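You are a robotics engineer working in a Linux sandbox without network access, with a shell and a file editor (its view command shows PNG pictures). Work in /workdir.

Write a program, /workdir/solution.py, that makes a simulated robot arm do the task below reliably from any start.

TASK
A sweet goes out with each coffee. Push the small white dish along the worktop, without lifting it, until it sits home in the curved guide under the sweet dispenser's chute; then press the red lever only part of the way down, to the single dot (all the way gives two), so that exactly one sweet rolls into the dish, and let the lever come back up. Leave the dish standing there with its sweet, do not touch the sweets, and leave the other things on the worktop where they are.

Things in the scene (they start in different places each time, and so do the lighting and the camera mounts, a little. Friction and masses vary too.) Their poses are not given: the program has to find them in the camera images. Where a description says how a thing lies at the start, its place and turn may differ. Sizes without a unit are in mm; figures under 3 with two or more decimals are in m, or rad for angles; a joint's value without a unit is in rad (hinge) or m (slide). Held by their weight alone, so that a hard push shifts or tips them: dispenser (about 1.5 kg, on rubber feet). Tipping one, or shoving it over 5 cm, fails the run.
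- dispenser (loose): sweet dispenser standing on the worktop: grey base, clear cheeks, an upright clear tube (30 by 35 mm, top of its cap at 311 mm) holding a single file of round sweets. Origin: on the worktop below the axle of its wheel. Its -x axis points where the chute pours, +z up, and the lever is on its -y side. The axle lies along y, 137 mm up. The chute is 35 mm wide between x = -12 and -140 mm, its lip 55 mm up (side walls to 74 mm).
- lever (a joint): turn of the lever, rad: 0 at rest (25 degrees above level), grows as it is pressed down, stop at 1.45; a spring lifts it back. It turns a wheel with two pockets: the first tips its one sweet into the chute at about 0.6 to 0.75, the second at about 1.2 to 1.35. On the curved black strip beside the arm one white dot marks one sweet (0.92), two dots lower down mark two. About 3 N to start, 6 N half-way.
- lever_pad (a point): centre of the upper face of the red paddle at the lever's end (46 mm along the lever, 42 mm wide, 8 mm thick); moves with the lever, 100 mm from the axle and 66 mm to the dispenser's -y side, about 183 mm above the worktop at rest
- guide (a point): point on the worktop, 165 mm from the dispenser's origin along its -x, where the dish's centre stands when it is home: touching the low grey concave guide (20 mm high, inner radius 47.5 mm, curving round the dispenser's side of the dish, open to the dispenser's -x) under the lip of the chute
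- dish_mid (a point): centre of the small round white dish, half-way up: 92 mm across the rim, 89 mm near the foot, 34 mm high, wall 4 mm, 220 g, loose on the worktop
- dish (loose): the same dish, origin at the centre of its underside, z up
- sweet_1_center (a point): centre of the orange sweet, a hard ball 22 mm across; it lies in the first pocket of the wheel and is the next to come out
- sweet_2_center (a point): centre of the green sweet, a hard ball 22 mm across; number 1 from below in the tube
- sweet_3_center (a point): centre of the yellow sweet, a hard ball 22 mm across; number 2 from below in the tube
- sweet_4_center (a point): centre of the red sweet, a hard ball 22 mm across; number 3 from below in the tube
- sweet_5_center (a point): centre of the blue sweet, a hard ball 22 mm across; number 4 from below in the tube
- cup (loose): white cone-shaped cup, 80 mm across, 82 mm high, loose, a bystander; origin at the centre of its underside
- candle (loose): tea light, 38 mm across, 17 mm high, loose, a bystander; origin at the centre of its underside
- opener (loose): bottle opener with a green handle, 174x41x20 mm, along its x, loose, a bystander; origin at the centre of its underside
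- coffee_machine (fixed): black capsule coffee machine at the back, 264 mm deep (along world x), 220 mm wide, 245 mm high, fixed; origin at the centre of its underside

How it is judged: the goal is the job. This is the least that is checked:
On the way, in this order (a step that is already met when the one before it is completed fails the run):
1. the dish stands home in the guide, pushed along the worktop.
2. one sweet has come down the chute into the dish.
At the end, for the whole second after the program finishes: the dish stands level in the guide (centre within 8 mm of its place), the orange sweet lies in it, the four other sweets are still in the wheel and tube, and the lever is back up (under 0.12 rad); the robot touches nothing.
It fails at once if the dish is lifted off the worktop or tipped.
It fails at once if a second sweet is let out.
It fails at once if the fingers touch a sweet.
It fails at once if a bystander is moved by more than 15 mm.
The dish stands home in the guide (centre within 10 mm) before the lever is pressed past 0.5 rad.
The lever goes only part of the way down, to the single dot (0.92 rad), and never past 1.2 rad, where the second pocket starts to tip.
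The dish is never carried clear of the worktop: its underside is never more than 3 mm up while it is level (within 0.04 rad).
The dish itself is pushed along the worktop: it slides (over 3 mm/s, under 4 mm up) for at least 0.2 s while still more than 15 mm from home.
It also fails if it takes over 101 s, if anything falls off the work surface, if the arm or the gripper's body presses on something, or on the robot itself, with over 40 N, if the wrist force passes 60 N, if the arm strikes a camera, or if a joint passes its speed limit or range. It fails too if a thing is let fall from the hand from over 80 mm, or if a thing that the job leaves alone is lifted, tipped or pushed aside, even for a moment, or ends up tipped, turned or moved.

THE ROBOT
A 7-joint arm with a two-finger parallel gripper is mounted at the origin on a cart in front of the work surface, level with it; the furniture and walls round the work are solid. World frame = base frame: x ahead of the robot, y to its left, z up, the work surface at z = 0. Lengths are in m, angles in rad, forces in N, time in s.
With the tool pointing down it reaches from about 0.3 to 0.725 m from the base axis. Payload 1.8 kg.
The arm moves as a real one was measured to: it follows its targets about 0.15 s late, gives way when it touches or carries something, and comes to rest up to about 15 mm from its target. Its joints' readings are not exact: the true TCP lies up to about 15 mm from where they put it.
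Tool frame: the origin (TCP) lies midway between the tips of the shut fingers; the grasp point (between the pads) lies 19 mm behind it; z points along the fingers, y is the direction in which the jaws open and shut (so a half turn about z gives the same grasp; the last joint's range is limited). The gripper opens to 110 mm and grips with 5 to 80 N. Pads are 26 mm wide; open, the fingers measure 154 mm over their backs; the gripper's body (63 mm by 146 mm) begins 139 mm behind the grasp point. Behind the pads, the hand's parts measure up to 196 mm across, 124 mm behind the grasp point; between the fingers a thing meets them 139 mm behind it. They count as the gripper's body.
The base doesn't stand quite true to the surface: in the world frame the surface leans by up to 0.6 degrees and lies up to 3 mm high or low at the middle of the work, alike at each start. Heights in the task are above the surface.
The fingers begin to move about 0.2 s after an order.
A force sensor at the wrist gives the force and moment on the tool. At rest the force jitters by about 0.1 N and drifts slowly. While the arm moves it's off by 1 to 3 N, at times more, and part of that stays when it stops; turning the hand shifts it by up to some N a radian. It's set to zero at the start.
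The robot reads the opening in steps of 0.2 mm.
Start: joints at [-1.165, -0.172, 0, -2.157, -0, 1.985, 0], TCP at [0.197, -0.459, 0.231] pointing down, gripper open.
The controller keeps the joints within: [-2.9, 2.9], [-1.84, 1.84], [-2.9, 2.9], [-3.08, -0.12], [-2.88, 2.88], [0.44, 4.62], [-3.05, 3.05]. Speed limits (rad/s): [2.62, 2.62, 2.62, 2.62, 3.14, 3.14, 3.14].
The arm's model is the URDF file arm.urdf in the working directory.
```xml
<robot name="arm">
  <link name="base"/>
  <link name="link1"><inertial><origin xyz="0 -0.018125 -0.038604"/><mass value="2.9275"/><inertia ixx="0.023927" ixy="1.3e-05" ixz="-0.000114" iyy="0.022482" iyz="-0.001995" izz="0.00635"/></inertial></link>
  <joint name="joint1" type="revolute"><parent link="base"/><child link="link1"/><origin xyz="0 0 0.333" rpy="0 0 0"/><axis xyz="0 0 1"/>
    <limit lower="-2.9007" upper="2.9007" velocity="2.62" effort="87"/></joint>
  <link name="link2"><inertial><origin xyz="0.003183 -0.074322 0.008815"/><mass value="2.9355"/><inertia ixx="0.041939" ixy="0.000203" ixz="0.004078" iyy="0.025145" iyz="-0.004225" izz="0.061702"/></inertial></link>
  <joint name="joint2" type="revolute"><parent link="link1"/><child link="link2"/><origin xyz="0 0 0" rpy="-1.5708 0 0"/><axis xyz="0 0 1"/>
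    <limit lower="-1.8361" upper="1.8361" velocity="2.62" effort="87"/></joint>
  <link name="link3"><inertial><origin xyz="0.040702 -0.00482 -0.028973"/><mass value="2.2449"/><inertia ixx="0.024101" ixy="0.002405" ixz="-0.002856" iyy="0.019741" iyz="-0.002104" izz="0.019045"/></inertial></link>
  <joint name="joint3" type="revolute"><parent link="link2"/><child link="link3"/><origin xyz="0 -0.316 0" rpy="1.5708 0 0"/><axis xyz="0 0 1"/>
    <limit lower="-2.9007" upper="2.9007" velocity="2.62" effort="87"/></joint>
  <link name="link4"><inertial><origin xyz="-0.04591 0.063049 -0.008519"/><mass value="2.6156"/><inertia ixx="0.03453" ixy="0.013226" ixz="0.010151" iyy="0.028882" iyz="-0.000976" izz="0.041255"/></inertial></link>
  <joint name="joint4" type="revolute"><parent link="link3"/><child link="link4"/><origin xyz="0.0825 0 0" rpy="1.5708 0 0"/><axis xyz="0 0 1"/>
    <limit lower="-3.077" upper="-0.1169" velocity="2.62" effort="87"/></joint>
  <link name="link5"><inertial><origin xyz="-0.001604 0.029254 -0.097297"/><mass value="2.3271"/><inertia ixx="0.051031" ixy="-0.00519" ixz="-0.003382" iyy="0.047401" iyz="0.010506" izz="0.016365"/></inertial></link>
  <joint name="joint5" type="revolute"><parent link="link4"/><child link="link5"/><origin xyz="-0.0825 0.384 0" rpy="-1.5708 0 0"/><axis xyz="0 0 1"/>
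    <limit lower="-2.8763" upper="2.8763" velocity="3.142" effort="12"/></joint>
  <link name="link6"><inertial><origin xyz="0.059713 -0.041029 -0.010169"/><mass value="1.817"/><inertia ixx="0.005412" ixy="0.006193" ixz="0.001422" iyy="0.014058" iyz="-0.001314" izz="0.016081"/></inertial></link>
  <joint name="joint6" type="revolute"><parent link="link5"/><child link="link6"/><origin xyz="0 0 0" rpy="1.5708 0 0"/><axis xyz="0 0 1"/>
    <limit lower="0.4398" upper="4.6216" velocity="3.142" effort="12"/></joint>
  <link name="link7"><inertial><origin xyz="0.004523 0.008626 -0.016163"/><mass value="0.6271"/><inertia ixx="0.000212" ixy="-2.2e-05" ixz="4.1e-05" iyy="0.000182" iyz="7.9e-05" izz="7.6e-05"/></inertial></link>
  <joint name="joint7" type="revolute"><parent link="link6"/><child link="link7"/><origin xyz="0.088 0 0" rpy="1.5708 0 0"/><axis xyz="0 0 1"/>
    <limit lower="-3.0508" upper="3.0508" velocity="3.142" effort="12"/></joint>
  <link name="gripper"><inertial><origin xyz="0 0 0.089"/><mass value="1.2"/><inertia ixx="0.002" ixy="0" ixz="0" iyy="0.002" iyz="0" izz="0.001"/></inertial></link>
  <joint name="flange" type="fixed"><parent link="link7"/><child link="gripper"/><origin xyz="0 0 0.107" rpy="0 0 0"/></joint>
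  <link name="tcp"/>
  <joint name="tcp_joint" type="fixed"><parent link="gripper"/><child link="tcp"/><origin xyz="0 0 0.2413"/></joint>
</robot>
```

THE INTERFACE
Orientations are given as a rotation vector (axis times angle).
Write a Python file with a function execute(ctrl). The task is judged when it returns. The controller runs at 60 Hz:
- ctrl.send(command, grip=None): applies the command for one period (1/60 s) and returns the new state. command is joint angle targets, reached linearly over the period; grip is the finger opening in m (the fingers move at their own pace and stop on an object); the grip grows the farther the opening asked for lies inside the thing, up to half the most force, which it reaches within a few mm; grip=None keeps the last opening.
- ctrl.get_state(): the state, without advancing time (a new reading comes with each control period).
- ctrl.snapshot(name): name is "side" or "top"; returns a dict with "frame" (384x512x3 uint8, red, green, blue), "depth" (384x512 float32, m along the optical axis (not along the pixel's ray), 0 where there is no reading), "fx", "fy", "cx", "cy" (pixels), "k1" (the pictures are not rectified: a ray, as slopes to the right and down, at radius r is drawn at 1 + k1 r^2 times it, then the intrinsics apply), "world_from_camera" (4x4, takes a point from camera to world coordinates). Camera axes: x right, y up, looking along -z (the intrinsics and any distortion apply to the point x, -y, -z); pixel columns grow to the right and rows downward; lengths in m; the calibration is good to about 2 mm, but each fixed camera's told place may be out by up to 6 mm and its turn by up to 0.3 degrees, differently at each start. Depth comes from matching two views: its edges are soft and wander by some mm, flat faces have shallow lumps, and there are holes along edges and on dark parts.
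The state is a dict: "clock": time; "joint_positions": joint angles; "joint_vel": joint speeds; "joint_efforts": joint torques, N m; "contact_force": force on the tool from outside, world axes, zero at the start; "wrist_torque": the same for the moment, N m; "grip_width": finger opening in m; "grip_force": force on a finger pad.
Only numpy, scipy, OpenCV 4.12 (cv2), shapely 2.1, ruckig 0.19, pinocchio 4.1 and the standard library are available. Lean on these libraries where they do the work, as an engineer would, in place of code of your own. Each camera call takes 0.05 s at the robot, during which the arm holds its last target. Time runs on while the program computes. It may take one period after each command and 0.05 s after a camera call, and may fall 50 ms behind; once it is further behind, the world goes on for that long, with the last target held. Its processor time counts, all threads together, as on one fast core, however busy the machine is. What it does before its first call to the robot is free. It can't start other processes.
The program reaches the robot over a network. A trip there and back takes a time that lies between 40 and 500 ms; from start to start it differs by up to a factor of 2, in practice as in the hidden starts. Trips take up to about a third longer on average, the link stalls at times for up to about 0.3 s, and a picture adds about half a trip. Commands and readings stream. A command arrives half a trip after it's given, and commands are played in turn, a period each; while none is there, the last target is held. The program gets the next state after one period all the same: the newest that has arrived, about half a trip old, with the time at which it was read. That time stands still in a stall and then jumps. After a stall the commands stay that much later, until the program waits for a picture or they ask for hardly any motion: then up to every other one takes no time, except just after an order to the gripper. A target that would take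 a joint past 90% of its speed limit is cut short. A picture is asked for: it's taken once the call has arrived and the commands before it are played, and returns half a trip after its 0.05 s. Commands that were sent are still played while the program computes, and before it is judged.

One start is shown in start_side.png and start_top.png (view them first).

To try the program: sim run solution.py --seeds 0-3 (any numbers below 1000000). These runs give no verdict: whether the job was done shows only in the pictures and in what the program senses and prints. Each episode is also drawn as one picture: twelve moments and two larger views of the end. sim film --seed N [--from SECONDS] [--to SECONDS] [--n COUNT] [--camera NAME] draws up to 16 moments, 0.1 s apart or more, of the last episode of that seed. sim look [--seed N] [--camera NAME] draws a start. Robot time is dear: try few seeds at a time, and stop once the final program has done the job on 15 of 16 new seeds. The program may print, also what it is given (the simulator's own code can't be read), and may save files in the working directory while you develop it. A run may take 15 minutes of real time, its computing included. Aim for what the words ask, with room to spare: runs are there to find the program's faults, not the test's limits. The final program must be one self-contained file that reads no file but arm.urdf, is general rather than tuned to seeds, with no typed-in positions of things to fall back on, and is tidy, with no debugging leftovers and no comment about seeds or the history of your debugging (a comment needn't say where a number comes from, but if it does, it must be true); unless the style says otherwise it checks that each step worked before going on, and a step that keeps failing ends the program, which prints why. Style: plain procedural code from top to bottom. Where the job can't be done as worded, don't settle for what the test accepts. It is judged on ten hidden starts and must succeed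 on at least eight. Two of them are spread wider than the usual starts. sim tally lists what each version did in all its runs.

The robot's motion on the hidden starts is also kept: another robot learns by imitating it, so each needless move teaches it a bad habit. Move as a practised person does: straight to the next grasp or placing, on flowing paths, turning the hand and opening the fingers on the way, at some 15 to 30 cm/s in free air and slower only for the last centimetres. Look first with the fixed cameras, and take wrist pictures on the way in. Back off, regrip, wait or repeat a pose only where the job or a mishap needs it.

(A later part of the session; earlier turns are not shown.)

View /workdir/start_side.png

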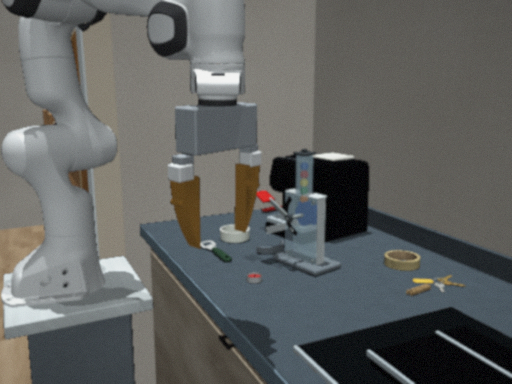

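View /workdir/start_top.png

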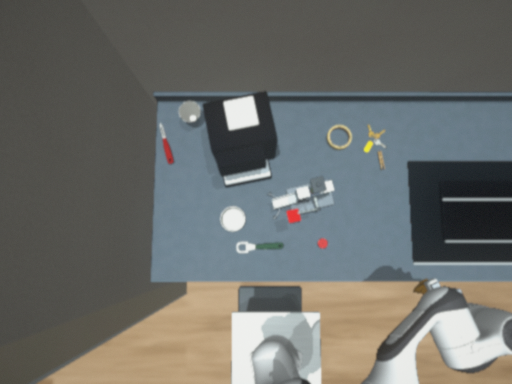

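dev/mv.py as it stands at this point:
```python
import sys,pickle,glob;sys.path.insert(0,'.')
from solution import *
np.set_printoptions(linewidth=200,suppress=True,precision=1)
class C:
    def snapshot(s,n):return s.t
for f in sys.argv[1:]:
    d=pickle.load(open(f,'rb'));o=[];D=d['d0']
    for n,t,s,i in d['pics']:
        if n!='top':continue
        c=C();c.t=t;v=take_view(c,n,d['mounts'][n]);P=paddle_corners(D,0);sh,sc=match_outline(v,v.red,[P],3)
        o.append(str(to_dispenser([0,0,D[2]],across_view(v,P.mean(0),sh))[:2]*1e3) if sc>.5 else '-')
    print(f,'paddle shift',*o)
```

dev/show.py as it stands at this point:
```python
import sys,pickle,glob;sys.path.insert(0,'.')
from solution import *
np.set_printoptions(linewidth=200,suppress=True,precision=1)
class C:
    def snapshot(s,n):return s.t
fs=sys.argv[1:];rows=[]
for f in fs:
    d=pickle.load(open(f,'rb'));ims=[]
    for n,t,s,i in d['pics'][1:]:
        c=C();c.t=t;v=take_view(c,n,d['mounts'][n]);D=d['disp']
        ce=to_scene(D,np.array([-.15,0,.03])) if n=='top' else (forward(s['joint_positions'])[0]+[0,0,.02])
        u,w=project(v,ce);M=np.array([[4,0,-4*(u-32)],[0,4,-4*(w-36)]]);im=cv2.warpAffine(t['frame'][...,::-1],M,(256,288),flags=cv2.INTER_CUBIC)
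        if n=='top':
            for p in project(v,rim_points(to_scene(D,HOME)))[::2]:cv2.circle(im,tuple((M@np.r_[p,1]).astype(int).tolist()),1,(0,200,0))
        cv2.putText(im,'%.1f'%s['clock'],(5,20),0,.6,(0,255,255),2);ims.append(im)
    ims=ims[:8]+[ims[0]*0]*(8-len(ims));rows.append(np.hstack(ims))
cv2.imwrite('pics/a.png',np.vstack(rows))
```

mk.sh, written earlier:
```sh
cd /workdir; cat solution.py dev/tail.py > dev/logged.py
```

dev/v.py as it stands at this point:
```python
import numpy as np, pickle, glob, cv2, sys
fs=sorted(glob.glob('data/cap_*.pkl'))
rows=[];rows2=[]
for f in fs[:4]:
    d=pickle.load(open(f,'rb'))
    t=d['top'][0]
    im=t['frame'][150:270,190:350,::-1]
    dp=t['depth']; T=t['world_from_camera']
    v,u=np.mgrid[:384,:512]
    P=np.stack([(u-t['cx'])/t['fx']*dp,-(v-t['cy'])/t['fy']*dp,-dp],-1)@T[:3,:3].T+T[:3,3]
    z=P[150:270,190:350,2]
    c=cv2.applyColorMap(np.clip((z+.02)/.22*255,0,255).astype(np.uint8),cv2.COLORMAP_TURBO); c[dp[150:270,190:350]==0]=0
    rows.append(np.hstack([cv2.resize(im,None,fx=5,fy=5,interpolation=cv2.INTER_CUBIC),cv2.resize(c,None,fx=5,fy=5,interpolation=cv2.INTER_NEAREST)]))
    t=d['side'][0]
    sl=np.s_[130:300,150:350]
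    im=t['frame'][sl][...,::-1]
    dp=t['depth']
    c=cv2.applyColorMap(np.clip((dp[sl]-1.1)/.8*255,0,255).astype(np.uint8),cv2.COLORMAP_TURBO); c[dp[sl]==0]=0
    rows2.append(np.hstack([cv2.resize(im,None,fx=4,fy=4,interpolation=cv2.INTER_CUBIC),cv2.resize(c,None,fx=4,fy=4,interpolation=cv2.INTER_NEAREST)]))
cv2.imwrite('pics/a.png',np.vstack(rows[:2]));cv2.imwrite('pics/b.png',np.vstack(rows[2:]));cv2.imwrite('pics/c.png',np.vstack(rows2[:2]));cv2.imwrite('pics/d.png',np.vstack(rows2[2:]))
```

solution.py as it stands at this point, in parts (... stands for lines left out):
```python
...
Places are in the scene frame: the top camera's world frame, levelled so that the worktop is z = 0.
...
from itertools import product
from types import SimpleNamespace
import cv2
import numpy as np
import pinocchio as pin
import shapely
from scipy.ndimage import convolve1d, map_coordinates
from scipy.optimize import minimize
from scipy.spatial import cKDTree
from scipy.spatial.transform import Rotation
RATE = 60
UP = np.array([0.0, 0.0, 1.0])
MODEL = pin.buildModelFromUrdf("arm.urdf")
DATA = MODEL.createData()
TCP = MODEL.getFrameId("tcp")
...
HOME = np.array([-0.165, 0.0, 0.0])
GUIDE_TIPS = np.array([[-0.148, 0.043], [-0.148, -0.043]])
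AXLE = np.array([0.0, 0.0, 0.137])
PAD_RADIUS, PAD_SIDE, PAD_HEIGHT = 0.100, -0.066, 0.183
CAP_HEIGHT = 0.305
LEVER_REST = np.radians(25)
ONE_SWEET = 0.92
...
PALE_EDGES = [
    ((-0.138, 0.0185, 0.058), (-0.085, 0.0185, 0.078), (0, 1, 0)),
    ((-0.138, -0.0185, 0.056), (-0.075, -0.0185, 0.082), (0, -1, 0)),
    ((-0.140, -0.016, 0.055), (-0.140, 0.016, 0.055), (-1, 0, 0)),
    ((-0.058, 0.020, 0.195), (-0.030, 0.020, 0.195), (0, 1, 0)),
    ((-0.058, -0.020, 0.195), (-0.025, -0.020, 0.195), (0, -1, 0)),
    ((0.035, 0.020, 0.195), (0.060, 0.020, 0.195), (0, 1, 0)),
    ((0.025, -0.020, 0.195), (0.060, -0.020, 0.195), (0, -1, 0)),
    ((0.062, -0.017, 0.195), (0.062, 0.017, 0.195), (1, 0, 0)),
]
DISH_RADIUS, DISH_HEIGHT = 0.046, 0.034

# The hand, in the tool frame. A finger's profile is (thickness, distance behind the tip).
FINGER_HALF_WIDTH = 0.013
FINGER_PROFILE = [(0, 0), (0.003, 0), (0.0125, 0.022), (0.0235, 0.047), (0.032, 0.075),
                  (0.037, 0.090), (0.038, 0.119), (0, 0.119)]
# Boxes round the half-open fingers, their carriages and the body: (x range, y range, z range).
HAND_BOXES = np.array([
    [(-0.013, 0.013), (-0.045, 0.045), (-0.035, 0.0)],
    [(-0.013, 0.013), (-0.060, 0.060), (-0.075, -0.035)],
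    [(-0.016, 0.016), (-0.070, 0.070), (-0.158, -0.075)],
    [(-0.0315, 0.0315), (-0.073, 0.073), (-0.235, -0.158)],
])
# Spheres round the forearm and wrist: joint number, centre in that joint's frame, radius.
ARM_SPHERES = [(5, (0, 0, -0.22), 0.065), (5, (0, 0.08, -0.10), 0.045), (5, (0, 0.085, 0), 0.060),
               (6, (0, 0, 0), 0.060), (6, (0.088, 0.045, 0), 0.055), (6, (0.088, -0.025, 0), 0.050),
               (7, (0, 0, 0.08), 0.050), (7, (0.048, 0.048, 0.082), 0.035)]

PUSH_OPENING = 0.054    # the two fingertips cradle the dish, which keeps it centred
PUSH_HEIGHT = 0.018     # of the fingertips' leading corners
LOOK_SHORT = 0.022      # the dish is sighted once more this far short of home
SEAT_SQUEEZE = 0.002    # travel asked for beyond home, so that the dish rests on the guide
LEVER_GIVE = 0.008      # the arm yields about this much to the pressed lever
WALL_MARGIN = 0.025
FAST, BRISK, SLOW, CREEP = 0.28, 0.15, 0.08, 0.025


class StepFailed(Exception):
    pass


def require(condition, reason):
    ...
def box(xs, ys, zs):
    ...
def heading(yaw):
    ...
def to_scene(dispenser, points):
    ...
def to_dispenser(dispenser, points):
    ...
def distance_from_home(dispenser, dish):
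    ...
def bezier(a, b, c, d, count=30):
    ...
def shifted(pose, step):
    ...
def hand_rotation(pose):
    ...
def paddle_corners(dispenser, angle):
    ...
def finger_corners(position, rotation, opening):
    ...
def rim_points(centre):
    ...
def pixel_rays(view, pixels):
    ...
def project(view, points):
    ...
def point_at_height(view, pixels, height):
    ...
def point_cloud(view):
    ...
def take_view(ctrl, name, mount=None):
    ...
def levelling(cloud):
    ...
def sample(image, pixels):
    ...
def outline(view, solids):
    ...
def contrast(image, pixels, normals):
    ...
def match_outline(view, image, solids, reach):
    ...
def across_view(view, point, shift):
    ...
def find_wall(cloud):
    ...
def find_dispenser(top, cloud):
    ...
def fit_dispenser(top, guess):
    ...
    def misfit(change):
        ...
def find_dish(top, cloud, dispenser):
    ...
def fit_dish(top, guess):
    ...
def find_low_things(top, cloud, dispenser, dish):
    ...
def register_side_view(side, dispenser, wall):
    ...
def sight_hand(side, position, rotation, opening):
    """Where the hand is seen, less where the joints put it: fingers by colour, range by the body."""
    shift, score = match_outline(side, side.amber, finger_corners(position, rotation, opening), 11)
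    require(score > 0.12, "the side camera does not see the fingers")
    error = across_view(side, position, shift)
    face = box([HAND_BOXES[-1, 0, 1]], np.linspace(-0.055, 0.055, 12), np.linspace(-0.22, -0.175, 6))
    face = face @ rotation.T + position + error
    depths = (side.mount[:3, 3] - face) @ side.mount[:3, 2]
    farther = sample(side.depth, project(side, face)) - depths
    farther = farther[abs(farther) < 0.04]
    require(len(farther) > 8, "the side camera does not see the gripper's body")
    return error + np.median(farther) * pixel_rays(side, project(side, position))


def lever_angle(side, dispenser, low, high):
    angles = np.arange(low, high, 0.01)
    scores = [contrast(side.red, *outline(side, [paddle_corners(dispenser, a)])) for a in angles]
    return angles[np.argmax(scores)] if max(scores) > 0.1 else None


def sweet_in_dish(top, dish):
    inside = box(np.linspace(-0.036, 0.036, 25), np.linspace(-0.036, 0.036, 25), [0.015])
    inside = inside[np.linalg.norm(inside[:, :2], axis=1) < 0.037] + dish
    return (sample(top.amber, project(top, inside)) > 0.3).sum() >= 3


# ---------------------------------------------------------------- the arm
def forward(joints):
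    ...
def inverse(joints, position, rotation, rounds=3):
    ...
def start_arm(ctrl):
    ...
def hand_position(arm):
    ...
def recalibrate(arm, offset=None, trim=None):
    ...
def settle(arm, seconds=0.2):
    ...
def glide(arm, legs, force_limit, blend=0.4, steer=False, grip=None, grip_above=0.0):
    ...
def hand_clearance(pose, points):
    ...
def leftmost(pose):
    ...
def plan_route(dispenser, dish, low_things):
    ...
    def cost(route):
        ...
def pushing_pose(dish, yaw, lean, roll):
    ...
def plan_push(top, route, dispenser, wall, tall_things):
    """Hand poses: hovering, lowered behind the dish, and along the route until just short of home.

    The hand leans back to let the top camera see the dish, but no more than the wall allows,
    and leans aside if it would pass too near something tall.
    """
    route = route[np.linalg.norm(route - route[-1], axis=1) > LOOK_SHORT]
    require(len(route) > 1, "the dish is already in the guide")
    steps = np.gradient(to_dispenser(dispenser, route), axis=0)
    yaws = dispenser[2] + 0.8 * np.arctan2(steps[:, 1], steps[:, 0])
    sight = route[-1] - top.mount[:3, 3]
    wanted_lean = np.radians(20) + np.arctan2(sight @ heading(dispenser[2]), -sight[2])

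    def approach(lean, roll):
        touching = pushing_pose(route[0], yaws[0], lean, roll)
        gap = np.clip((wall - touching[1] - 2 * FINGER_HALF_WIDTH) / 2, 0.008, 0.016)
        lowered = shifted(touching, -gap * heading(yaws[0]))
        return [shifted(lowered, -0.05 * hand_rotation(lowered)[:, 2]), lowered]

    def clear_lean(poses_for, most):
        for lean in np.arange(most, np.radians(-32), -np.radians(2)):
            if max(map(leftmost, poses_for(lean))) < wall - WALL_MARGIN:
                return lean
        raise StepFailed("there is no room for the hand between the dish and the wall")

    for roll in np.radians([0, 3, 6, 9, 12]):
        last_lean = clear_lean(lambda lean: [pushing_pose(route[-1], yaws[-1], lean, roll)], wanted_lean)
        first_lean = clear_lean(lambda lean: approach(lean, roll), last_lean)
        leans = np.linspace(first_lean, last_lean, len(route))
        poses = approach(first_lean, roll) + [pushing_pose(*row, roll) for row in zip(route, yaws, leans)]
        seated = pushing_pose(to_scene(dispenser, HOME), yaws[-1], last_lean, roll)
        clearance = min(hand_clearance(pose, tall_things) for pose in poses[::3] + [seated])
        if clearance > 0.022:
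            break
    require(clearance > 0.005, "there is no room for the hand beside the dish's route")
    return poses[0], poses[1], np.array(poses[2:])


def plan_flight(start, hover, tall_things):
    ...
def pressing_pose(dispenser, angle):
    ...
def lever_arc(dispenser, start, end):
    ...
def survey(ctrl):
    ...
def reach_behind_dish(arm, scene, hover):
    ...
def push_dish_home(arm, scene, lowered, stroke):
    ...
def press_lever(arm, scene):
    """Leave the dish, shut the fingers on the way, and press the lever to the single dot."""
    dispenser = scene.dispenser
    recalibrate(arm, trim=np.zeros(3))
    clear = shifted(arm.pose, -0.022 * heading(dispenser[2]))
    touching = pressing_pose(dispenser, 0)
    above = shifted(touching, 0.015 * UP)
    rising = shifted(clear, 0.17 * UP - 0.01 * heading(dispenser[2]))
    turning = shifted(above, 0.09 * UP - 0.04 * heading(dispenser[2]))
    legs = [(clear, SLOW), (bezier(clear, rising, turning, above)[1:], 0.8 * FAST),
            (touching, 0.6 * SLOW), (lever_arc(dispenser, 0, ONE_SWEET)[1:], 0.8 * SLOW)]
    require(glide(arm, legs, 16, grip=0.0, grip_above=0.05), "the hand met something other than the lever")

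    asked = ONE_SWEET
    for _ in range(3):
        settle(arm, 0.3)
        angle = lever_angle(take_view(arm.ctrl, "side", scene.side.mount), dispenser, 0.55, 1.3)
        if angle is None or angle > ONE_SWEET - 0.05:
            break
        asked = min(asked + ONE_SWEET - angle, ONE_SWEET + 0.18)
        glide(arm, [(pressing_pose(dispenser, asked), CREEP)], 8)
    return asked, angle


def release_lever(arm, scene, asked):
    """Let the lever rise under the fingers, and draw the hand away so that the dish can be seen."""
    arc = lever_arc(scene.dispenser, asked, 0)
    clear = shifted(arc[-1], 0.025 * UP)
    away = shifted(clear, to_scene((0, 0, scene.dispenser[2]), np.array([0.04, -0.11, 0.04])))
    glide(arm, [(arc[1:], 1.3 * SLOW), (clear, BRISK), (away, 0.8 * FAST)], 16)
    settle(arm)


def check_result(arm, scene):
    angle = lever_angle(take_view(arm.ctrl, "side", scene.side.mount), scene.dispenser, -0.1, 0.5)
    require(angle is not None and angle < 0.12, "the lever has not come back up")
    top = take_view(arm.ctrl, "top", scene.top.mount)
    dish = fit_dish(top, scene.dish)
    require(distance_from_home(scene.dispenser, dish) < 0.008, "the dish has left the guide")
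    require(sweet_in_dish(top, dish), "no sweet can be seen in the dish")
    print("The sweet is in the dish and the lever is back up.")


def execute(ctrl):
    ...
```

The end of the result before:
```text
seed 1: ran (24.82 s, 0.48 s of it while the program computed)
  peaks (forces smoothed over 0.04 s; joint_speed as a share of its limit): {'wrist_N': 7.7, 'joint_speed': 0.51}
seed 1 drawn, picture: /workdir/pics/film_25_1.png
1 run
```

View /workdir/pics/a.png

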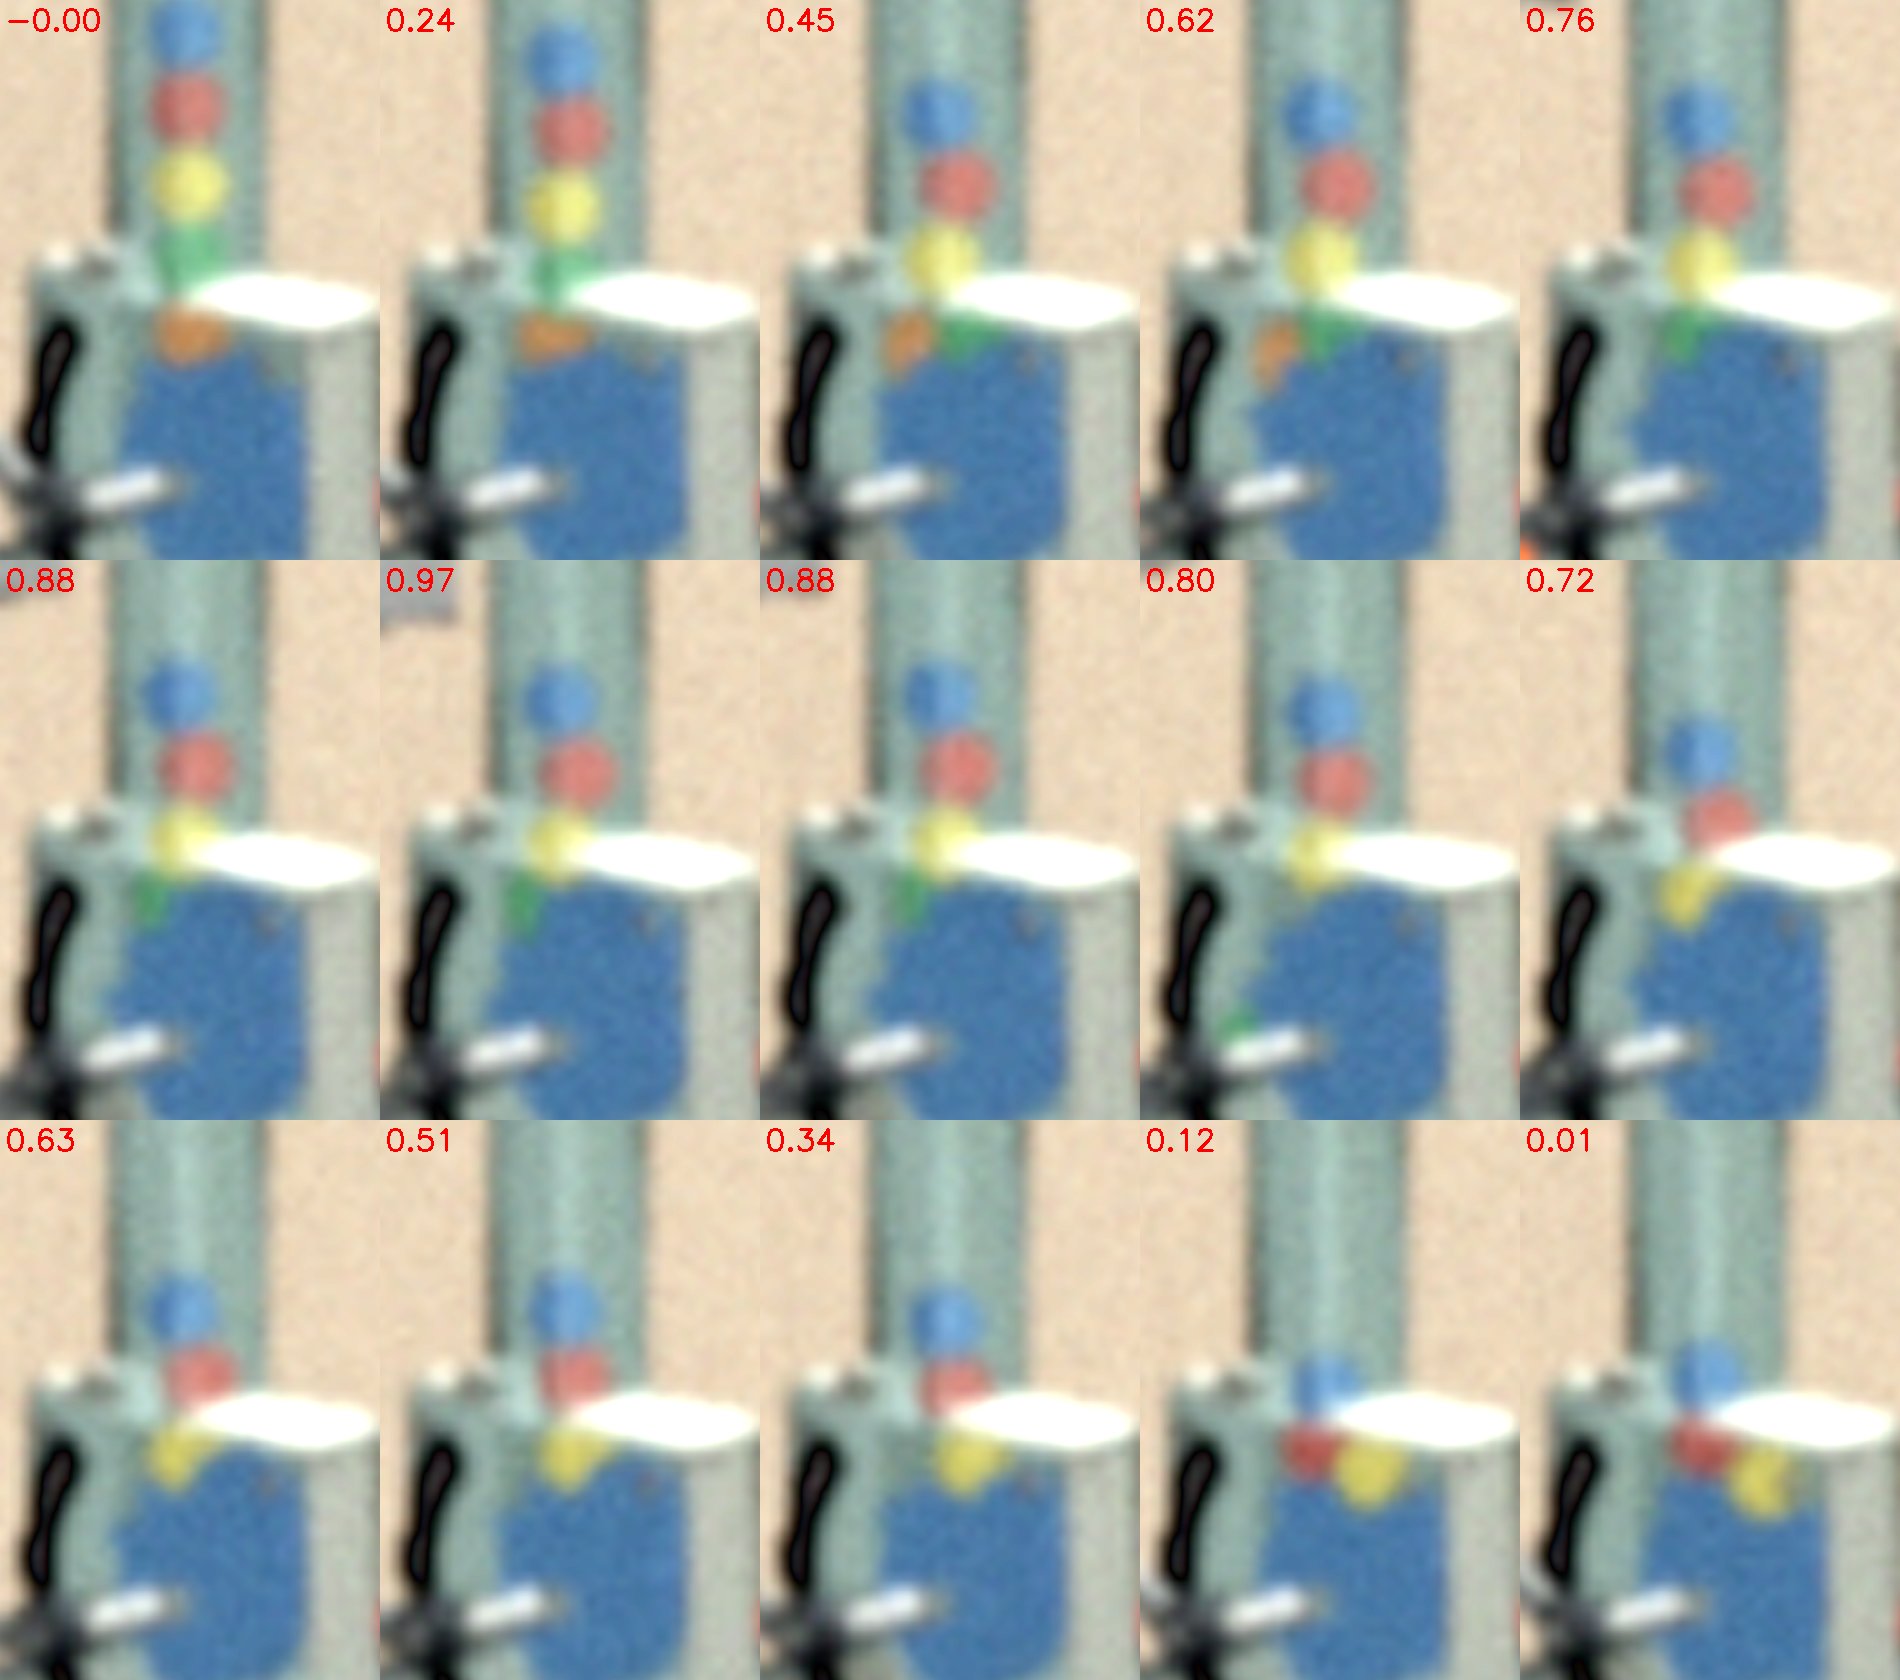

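```bash
cd /workdir; cat > dev/lev2_tail.py <<'E'

import pickle,time
def execute(ctrl):
    sc=survey(ctrl);arm=start_arm(ctrl);D=sc.dispenser
    above=shifted(pressing_pose(D,0),[0,0,.04])
    mid=shifted(above,[-.1,-.1,.06])
    glide(arm,[(mid,.45),(above,.3)],20,grip=0.0);settle(arm,.3)
    side=take_view(ctrl,'side');st=ctrl.get_state();p,R=forward(st['joint_positions'])
    register_side_view(side,D,sc.wall);recalibrate(arm,offset=sight_hand(side,p,R,st['grip_width']))
    pics=[]
    def look():
        t=ctrl.snapshot('side')
        class C:
            def snapshot(s,n):return t
        v=take_view(C(),'side',side.mount);pics.append((t['frame'],project(v,to_scene(D,np.array([-.01,0,.19]))),v))
    glide(arm,[(lever_arc(D,0,PEAK),DOWN)],20);settle(arm,.3);look();tcp=to_dispenser(D,hand_position(arm))
    glide(arm,[(lever_arc(D,PEAK,0),SPEED),(above,max(SPEED,.15))],30,blend=BLEND);settle(arm,.4);look()
    ims=[];an=lever_angle(pics[0][2],D,.6,1.3);print('RES asked',PEAK,'speed',SPEED,'angle %.2f'%an,(tcp*1e3).round(1),(arm.offset*1e3).round(1))
    for f,(u,w),v in pics:
        M=np.array([[6,0,-6*(u-17)],[0,6,-6*(w-36)]]);im=cv2.warpAffine(cv2.GaussianBlur(f[...,::-1],(0,0),.5),M,(190,330),flags=cv2.INTER_CUBIC)
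        ims.append(cv2.convertScaleAbs(im,alpha=1.6,beta=-30))
    im=np.hstack(ims);cv2.putText(im,'%.2f v%.2f yaw%.0f'%(an,SPEED,np.degrees(D[2])),(5,25),0,.8,(0,0,255),2)
    cv2.imwrite('/workdir/data/lev_%d.png'%(time.time_ns()//1000000),im)
E
cat > dev/lev.sh <<'E'
cd /workdir; (cat solution.py; echo "PEAK,SPEED,BLEND,DOWN=$2,$3,$4,${5:-.065}"; cat dev/lev2_tail.py) > dev/lev.py; sim run dev/lev.py --seeds $1 | grep -E "RES|seed .*: |Error"
E
cat > dev/mont.py <<'E'
import glob,cv2,numpy as np,sys
ims=[cv2.imread(f) for f in sorted(glob.glob('data/lev_*.png'))][-int(sys.argv[1]):]
while len(ims)%4:ims.append(ims[0]*0)
cv2.imwrite('pics/a.png',np.vstack([np.hstack(ims[i:i+4]) for i in range(0,len(ims),4)]))
E
sh dev/lev.sh 1,72 1.02 .1 .4; sh dev/lev.sh 1,72 1.02 .5 .15;  sh dev/lev.sh 1,72 .96 .04 .4;sh dev/lev.sh 1,72 .96 .3 .2; python dev/mont.py 8
```

View /workdir/pics/a.png

```text
seed 1: ran (10.62 s, 0.07 s of it while the program computed)
    RES asked 1.02 speed 0.1 angle 0.97 [-92.3 -68.9  89.1] [ -8.6  14.4 -12.3]
seed 72: ran (10.28 s, 0.13 s of it while the program computed)
    RES asked 1.02 speed 0.1 angle 1.00 [-90.6 -69.2  89.6] [  5.    8.8 -13.4]
seed 1 drawn, picture: /workdir/pics/film_27_1.png
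seed 72 drawn, picture: /workdir/pics/film_27_72.png
seed 1: ran (9.24 s)
    RES asked 1.02 speed 0.5 angle 0.97 [-92.5 -68.9  89.2] [ -8.2  16.1 -12.3]
seed 72: ran (8.82 s)
    RES asked 1.02 speed 0.5 angle 1.00 [-90.7 -69.2  89.6] [  5.    9.9 -14.2]
seed 1 drawn, picture: /workdir/pics/film_29_1.png
seed 72 drawn, picture: /workdir/pics/film_29_72.png
seed 1: ran (11.84 s)
    RES asked 0.96 speed 0.04 angle 0.91 [-94.3 -69.2  94.3] [ -8.2  16.1 -12.3]
seed 72: ran (11.47 s)
    RES asked 0.96 speed 0.04 angle 0.93 [-92.6 -69.3  94.7] [  5.    9.9 -14.2]
seed 1 drawn, picture: /workdir/pics/film_31_1.png
seed 72 drawn, picture: /workdir/pics/film_31_72.png
seed 1: ran (9.46 s, 0.07 s of it while the program computed)
    RES asked 0.96 speed 0.3 angle 0.91 [-94.2 -69.1  94.2] [ -8.6  14.4 -12.3]
seed 72: ran (9.0 s)
    RES asked 0.96 speed 0.3 angle 0.93 [-92.6 -69.3  94.7] [  5.    9.9 -14.2]
seed 1 drawn, picture: /workdir/pics/film_33_1.png
seed 72 drawn, picture: /workdir/pics/film_33_72.png
```

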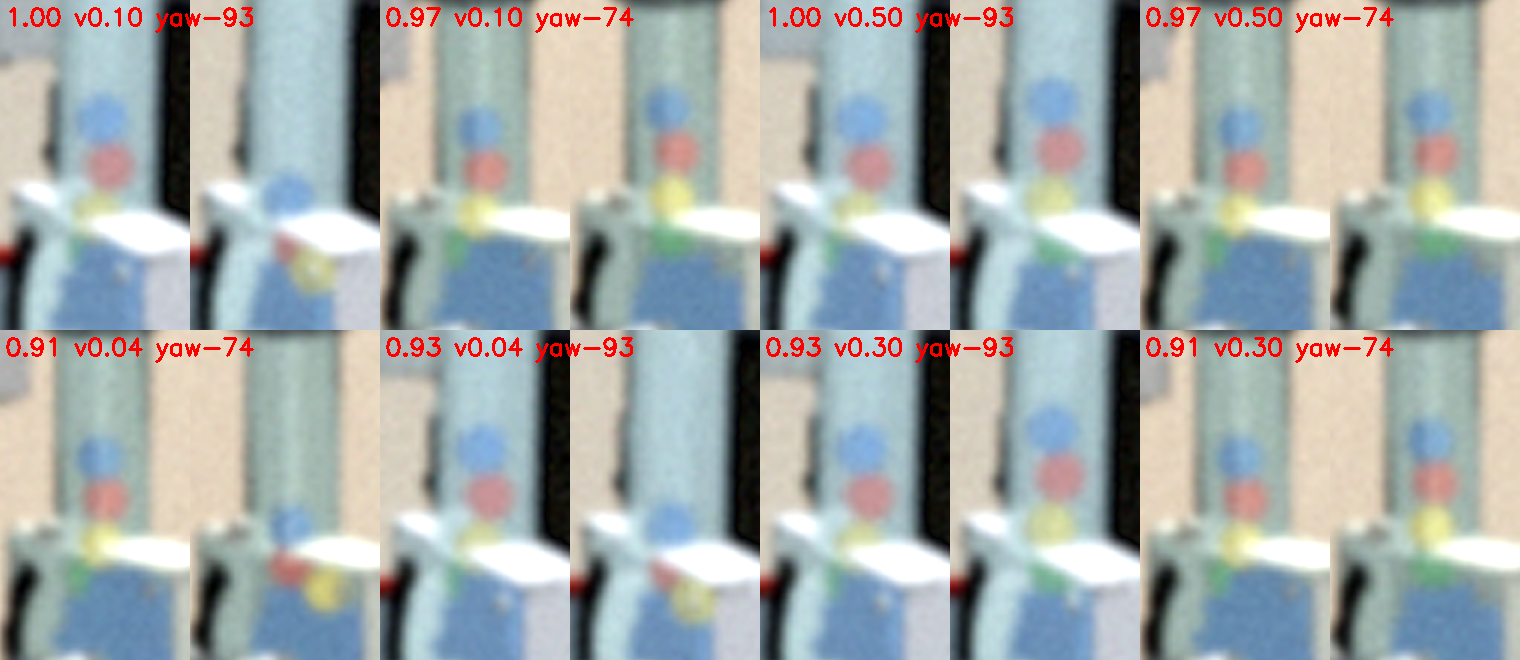

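```bash
cd /workdir; python - <<'E'
s=open('solution.py').read()
def rep(a,b):
    global s
    assert s.count(a)==1,a
    s=s.replace(a,b)
rep("FINGER_HALF_WIDTH = 0.013\n","FINGER_HALF_WIDTH = 0.013\nBODY_FACE = 0.025\n")
rep("box([HAND_BOXES[-1, 0, 1]],","box([BODY_FACE],")
rep("PUSH_HEIGHT = 0.018","PUSH_HEIGHT = 0.016")
rep("SEAT_SQUEEZE = 0.002","SEAT_SQUEEZE = 0.003")
rep("LEVER_GIVE = 0.008","LEVER_GIVE = 0.011")
rep("np.radians(20) + np.arctan2","np.radians(16) + np.arctan2")
rep('''    yaws = dispenser[2] + 0.8 * np.arctan2(steps[:, 1], steps[:, 0])
''','''    bearings = np.clip(np.arctan2(steps[:, 1], steps[:, 0]), -0.45, 0.45)
    yaws = dispenser[2] + bearings * np.linspace(0.9, 0.3, len(route))
''')
rep("FAST, BRISK, SLOW, CREEP = 0.28, 0.15, 0.08, 0.025","RELEASE, FAST, BRISK, SLOW, CREEP = 0.40, 0.28, 0.15, 0.08, 0.025")
rep('''    """Let the lever rise under the fingers, and draw the hand away so that the dish can be seen."""''',
'''    """Let the lever rise under the fingers, and draw the hand away so that the dish can be seen.

    The lever has to set off smartly: a wheel that turns back slowly pinches the sweet in its
    second pocket against the next one in the tube, and squeezes it out.
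    """''')
rep("glide(arm, [(arc[1:], 1.3 * SLOW), (clear, BRISK), (away, 0.8 * FAST)], 16)","""legs = [(arc[1:10], RELEASE), (arc[10:], FAST), (withdrawal[1:-4], FAST), (withdrawal[-4:], BRISK)]
    glide(arm, legs, 20, blend=0.16)""")
rep('''    clear = shifted(arc[-1], 0.025 * UP)
    away = shifted(clear, to_scene((0, 0, scene.dispenser[2]), np.array([0.04, -0.11, 0.04])))
''','''    aside = to_scene((0, 0, scene.dispenser[2]), np.array([0.04, -0.11, 0]))
    withdrawal = bezier(arc[-1], shifted(arc[-1], 0.05 * UP), shifted(arc[-1], 0.07 * UP + aside / 2),
                        shifted(arc[-1], 0.07 * UP + aside))
''')
rep("angle > ONE_SWEET - 0.05","angle > ONE_SWEET - 0.06")
rep('''def sweet_in_dish(top, dish):
''','''def colour_in_dish(top, colour, dish):
''')
rep("sample(top.amber, project(top, inside))","sample(colour, project(top, inside))")
rep('''    require(sweet_in_dish(top, dish), "no sweet can be seen in the dish")
''','''    require(not colour_in_dish(top, top.green, dish), "a second sweet has come out")
    require(colour_in_dish(top, top.amber, dish), "no sweet can be seen in the dish")
''')
open('solution.py','w').write(s)
E
OMP_NUM_THREADS=1 python dev/off.py | cut -c1-150; mkdir -p old; mv data/run_* old/; sh dev/mk.sh; sim run dev/logged.py --seeds 9,72,51,70 | grep -v drawn; python dev/mv.py data/run_*;python dev/show.py data/run_*
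```

View /workdir/pics/a.png

```text
s0 [538.3  20.6 -95.6] [530.1 332.7] ang [-81.9  -3.7   0. ] [-92.3  10.3   0. ] zmax 0.23 wallgap 27 q7 2.25 q4 -2.70 t 0.14 0.05
s1 [494.1  58.  -73.8] [425.7 370. ] ang [-81.1  -7.5   0. ] [-75.6  10.5   0. ] zmax 0.23 wallgap 27 q7 2.18 q4 -2.78 t 0.15 0.06
s2 [499.8 -22.9 -93.1] [506.1 300.3] ang [-89.3   3.7   0. ] [-92.4  11.7   0. ] zmax 0.25 wallgap 29 q7 2.27 q4 -2.63 t 0.16 0.06
s3 [566.8 -11.5 -82.5] [483.9 297.3] ang [-68.2   6.2   0. ] [-79.6  12.2   0. ] zmax 0.23 wallgap 26 q7 2.09 q4 -2.74 t 0.17 0.04
s4 [ 534.3 -136.6  -93.7] [572.3 160.6] ang [-101.    16.3    0. ] [-95.4  16.3   0. ] zmax 0.28 wallgap 77 q7 2.38 q4 -2.49 t 0.15 0.07
s9 [ 534.7 -144.2  -78. ] [456.9 135.9] ang [-54.8  18.1  12. ] [-82.1  18.1  12. ] zmax 0.23 wallgap 189 q7 2.43 q4 -2.97 t 0.14 0.07
s11 [523.3 -14.6 -95.4] [586.9 282.4] ang [-108.8    3.1    0. ] [-98.5  11.1   0. ] zmax 0.28 wallgap 35 q7 2.45 q4 -2.49 t 0.15 0.08
s15 [ 504.2 -155.3  -94.5] [513.3 122.4] ang [-88.4  16.4   3. ] [-93.2  16.4   3. ] zmax 0.24 wallgap 125 q7 2.32 q4 -2.68 t 0.15 0.08
s20 [ 591.9 -165.6  -83.3] [551.7 160.1] ang [-82.7  18.7   9. ] [-83.1  18.7   9. ] zmax 0.23 wallgap 72 q7 2.39 q4 -2.75 t 0.15 0.07
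s23 [558.6  25.  -93.8] [535.9 316.5] ang [-76.5  -0.    0. ] [-89.7  10.    0. ] zmax 0.23 wallgap 28 q7 2.19 q4 -2.71 t 0.16 0.05
s25 [ 558.7 -117.7  -86.8] [532.3 190.7] ang [-83.4  16.6   0. ] [-86.3  16.6   0. ] zmax 0.23 wallgap 51 q7 2.25 q4 -2.70 t 0.15 0.04
s26 [ 501.6 -124.   -79.5] [429.3 147.4] ang [-69.7  16.3   0. ] [-76.9  16.3   0. ] zmax 0.23 wallgap 110 q7 2.19 q4 -2.82 t 0.16 0.04
s51 [525.8  49.3 -90.4] [546.8 348.2] ang [-97.8  -8.4   0. ] [-92.2   9.6   0. ] zmax 0.28 wallgap 31 q7 2.29 q4 -2.50 t 0.15 0.08
s55 [483.1 -37.4 -90.3] [480.8 275.5] ang [-88.9   7.3   0. ] [-89.8  13.3   0. ] zmax 0.25 wallgap 36 q7 2.31 q4 -2.68 t 0.16 0.07
s70 [507.   38.8 -73.7] [387.2 346.6] ang [-64.5   0.1   0. ] [-72.1  12.1   0. ] zmax 0.23 wallgap 32 q7 2.13 q4 -2.81 t 0.14 0.06
s72 [ 540.3 -144.   -92.6] [594.4 176.8] ang [-105.7   16.7    3. ] [-95.2  16.7   3. ] zmax 0.24 wallgap 54 q7 2.47 q4 -2.57 t 0.15 0.07
seed 9: ran (18.97 s, 0.16 s of it while the program computed)
  peaks (forces smoothed over 0.04 s; joint_speed as a share of its limit): {'wrist_N': 7.06, 'joint_speed': 0.45}
  printed:
    disp [ 534.7 -144.2  -78. ] dish [-125.1  -17.9    0. ]
    ang [-54.8  18.1  12. ] [-82.1  18.1  12. ]
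      4.5 offset [-0.7 -3.7 -7.4]
      7.9 dish [-34.8  16.8] vs guess [-7.1  3.3] z 7.9 trim [ 1.4  2.4 -1.5] F [1.3 1.1 2.7] home moved [0. 0.]
     10.6 dish [-1.8 -2.2] vs guess [-2.6 -1.2] z 7.9 trim [-2.9 -4.9  2.8] F [-0.4  3.9  2.9] home moved [0.6 0.5]
    The dish is home, 2.8 mm from its place.
     15.4 lever 0.9500000000000004 tcp [-91.8 -70.2  94.2] F [-0.6  1.6  6. ]
    The lever went down to 0.95 rad.
     17.1 lever 0.00999999999999994 tcp [ -45.5 -176.1  257.8] F [-0.1 -0.1 -0.3]
     17.6 dish [-1.8 -2.4] vs guess [-0.  -0.2] z 257.8 trim [0. 0. 0.] F [-0.  -0.4 -0.1] home moved [0.6 0.5]
    The sweet is in the dish and the lever is back up.
    /workdir/data/run_219377189.pkl
seed 72: ran (19.32 s, 0.12 s of it while the program computed)
  peaks (forces smoothed over 0.04 s; joint_speed as a share of its limit): {'wrist_N': 6.78, 'joint_speed': 0.37}
  printed:
    disp [ 540.3 -144.   -92.6] dish [-157.9   39.5    0. ]
    ang [-105.7   16.7    3. ] [-95.2  16.7   3. ]
      5.0 offset [  0.6   1.8 -14. ]
      8.6 dish [-25.4  -7.3] vs guess [ 1.  -6.7] z 13.6 trim [ 0.3 -0.2  6. ] F [0.1 0.3 0.1] home moved [-0. -0.]
     10.9 dish [-0.7  1.2] vs guess [-1.9  1.5] z 13.5 trim [2.3 0.6 4.9] F [-0.2  0.6  0.1] home moved [0.4 0.1]
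    The dish is home, 1.4 mm from its place.
     15.7 lever 0.8900000000000003 tcp [-91.2 -69.5  94.8] F [-0.2  2.6  5.9]
    The lever went down to 0.89 rad.
     17.4 lever 0.019999999999999934 tcp [ -46.  -177.9  258.4] F [ 0.1 -0.1  0.2]
     17.9 dish [-1.4  1.2] vs guess [-0.7 -0. ] z 257.7 trim [0. 0. 0.] F [ 0.1 -0.   0.1] home moved [0.4 0.1]
    The sweet is in the dish and the lever is back up.
    /workdir/data/run_219370196.pkl
seed 51: ran (20.61 s, 0.2 s of it while the program computed)
  peaks (forces smoothed over 0.04 s; joint_speed as a share of its limit): {'wrist_N': 6.87, 'joint_speed': 0.33}
  printed:
    disp [525.8  49.3 -90.4] dish [-134.    18.8    0. ]
    ang [-97.8  -8.4   0. ] [-92.2   9.6   0. ]
      5.8 offset [-13.1   2.2 -15. ]
      9.2 dish [-33.9   5. ] vs guess [-2.3  2. ] z 13.8 trim [-3.3  0.1  7.5] F [ 0.2  0.5 -0.4] home moved [-0. -0.]
     11.9 dish [ 1.4 -3.9] vs guess [-1.3 -2.1] z 16.3 trim [-2.5 -8.4  6.9] F [ 0.7  3.9 -0.3] home moved [0.1 0.1]
    The dish is home, 4.2 mm from its place.
     16.8 lever 0.8800000000000003 tcp [-90.5 -68.4  95.2] F [-0.6  2.5  5.8]
    The lever went down to 0.88 rad.
     18.6 lever -5.551115123125783e-17 tcp [ -47.  -177.8  258.2] F [0.1 0.2 0.1]
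     19.1 dish [-1.5 -4.4] vs guess [-2.9 -0.5] z 257.5 trim [0. 0. 0.] F [0.  0.2 0.3] home moved [0.1 0.1]
    Stopped: no sweet can be seen in the dish.
    /workdir/data/run_219375559.pkl
seed 70: ran (21.95 s, 0.09 s of it while the program computed)
  peaks (forces smoothed over 0.04 s; joint_speed as a share of its limit): {'wrist_N': 7.22, 'joint_speed': 0.47}
  printed:
    disp [507.   38.8 -73.7] dish [-164.   -28.8    0. ]
    ang [-64.5   0.1   0. ] [-72.1  12.1   0. ]
      5.0 offset [-10.5   0.8  -7.9]
      8.8 dish [-34.9   0.9] vs guess [-6.   1.4] z 12.7 trim [-4.  -1.1  5.2] F [ 0.   0.3 -0.1] home moved [0. 0.]
     11.3 dish [-1.6 -5. ] vs guess [-2.1 -2.8] z 13.8 trim [-1.2 -6.8  7.1] F [ 0.4  3.2 -1.3] home moved [1.4 1. ]
     12.5 dish [-1.7 -4.9] vs guess [-2.9 -3.2] z 14.1 trim [-1.2 -6.8  7.1] F [-1.3  5.9 -0.7] home moved [1.4 1. ]
     13.6 dish [-1.6 -5. ] vs guess [-3.  -3.4] z 14.1 trim [-1.2 -6.8  7.1] F [-1.9  6.5 -0.7] home moved [1.4 1.1]
     18.4 lever 0.9300000000000004 tcp [-91.9 -69.4  94.5] F [-1.1  2.5  5.9]
    The lever went down to 0.93 rad.
     20.2 lever 0.00999999999999994 tcp [ -46.9 -177.   258.1] F [ 0.4 -0.1  0.1]
     20.5 dish [-2.1 -4.1] vs guess [-0.5  0.8] z 257.6 trim [0. 0. 0.] F [ 0.2  0.  -0. ] home moved [1.4 1.1]
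    Stopped: no sweet can be seen in the dish.
    /workdir/data/run_219379816.pkl
4 run
data/run_219370196.pkl paddle shift [1.  0.2] [1.  0.2] [1.  0.4] [1.4 0.5]
data/run_219375559.pkl paddle shift [ 0.8 -0.4] [0.6 0.2] [0.8 0. ] [0.8 0. ]
data/run_219377189.pkl paddle shift [0.7 0.1] [0.7 0.1] [0.7 0.1] [ 0.6 -0.1]
data/run_219379816.pkl paddle shift [ 0.4 -0.1] [0.9 0.8] [1.1 0.3] [1.1 0.3] [0.9 0.4] [ 0.4 -0.1]
```

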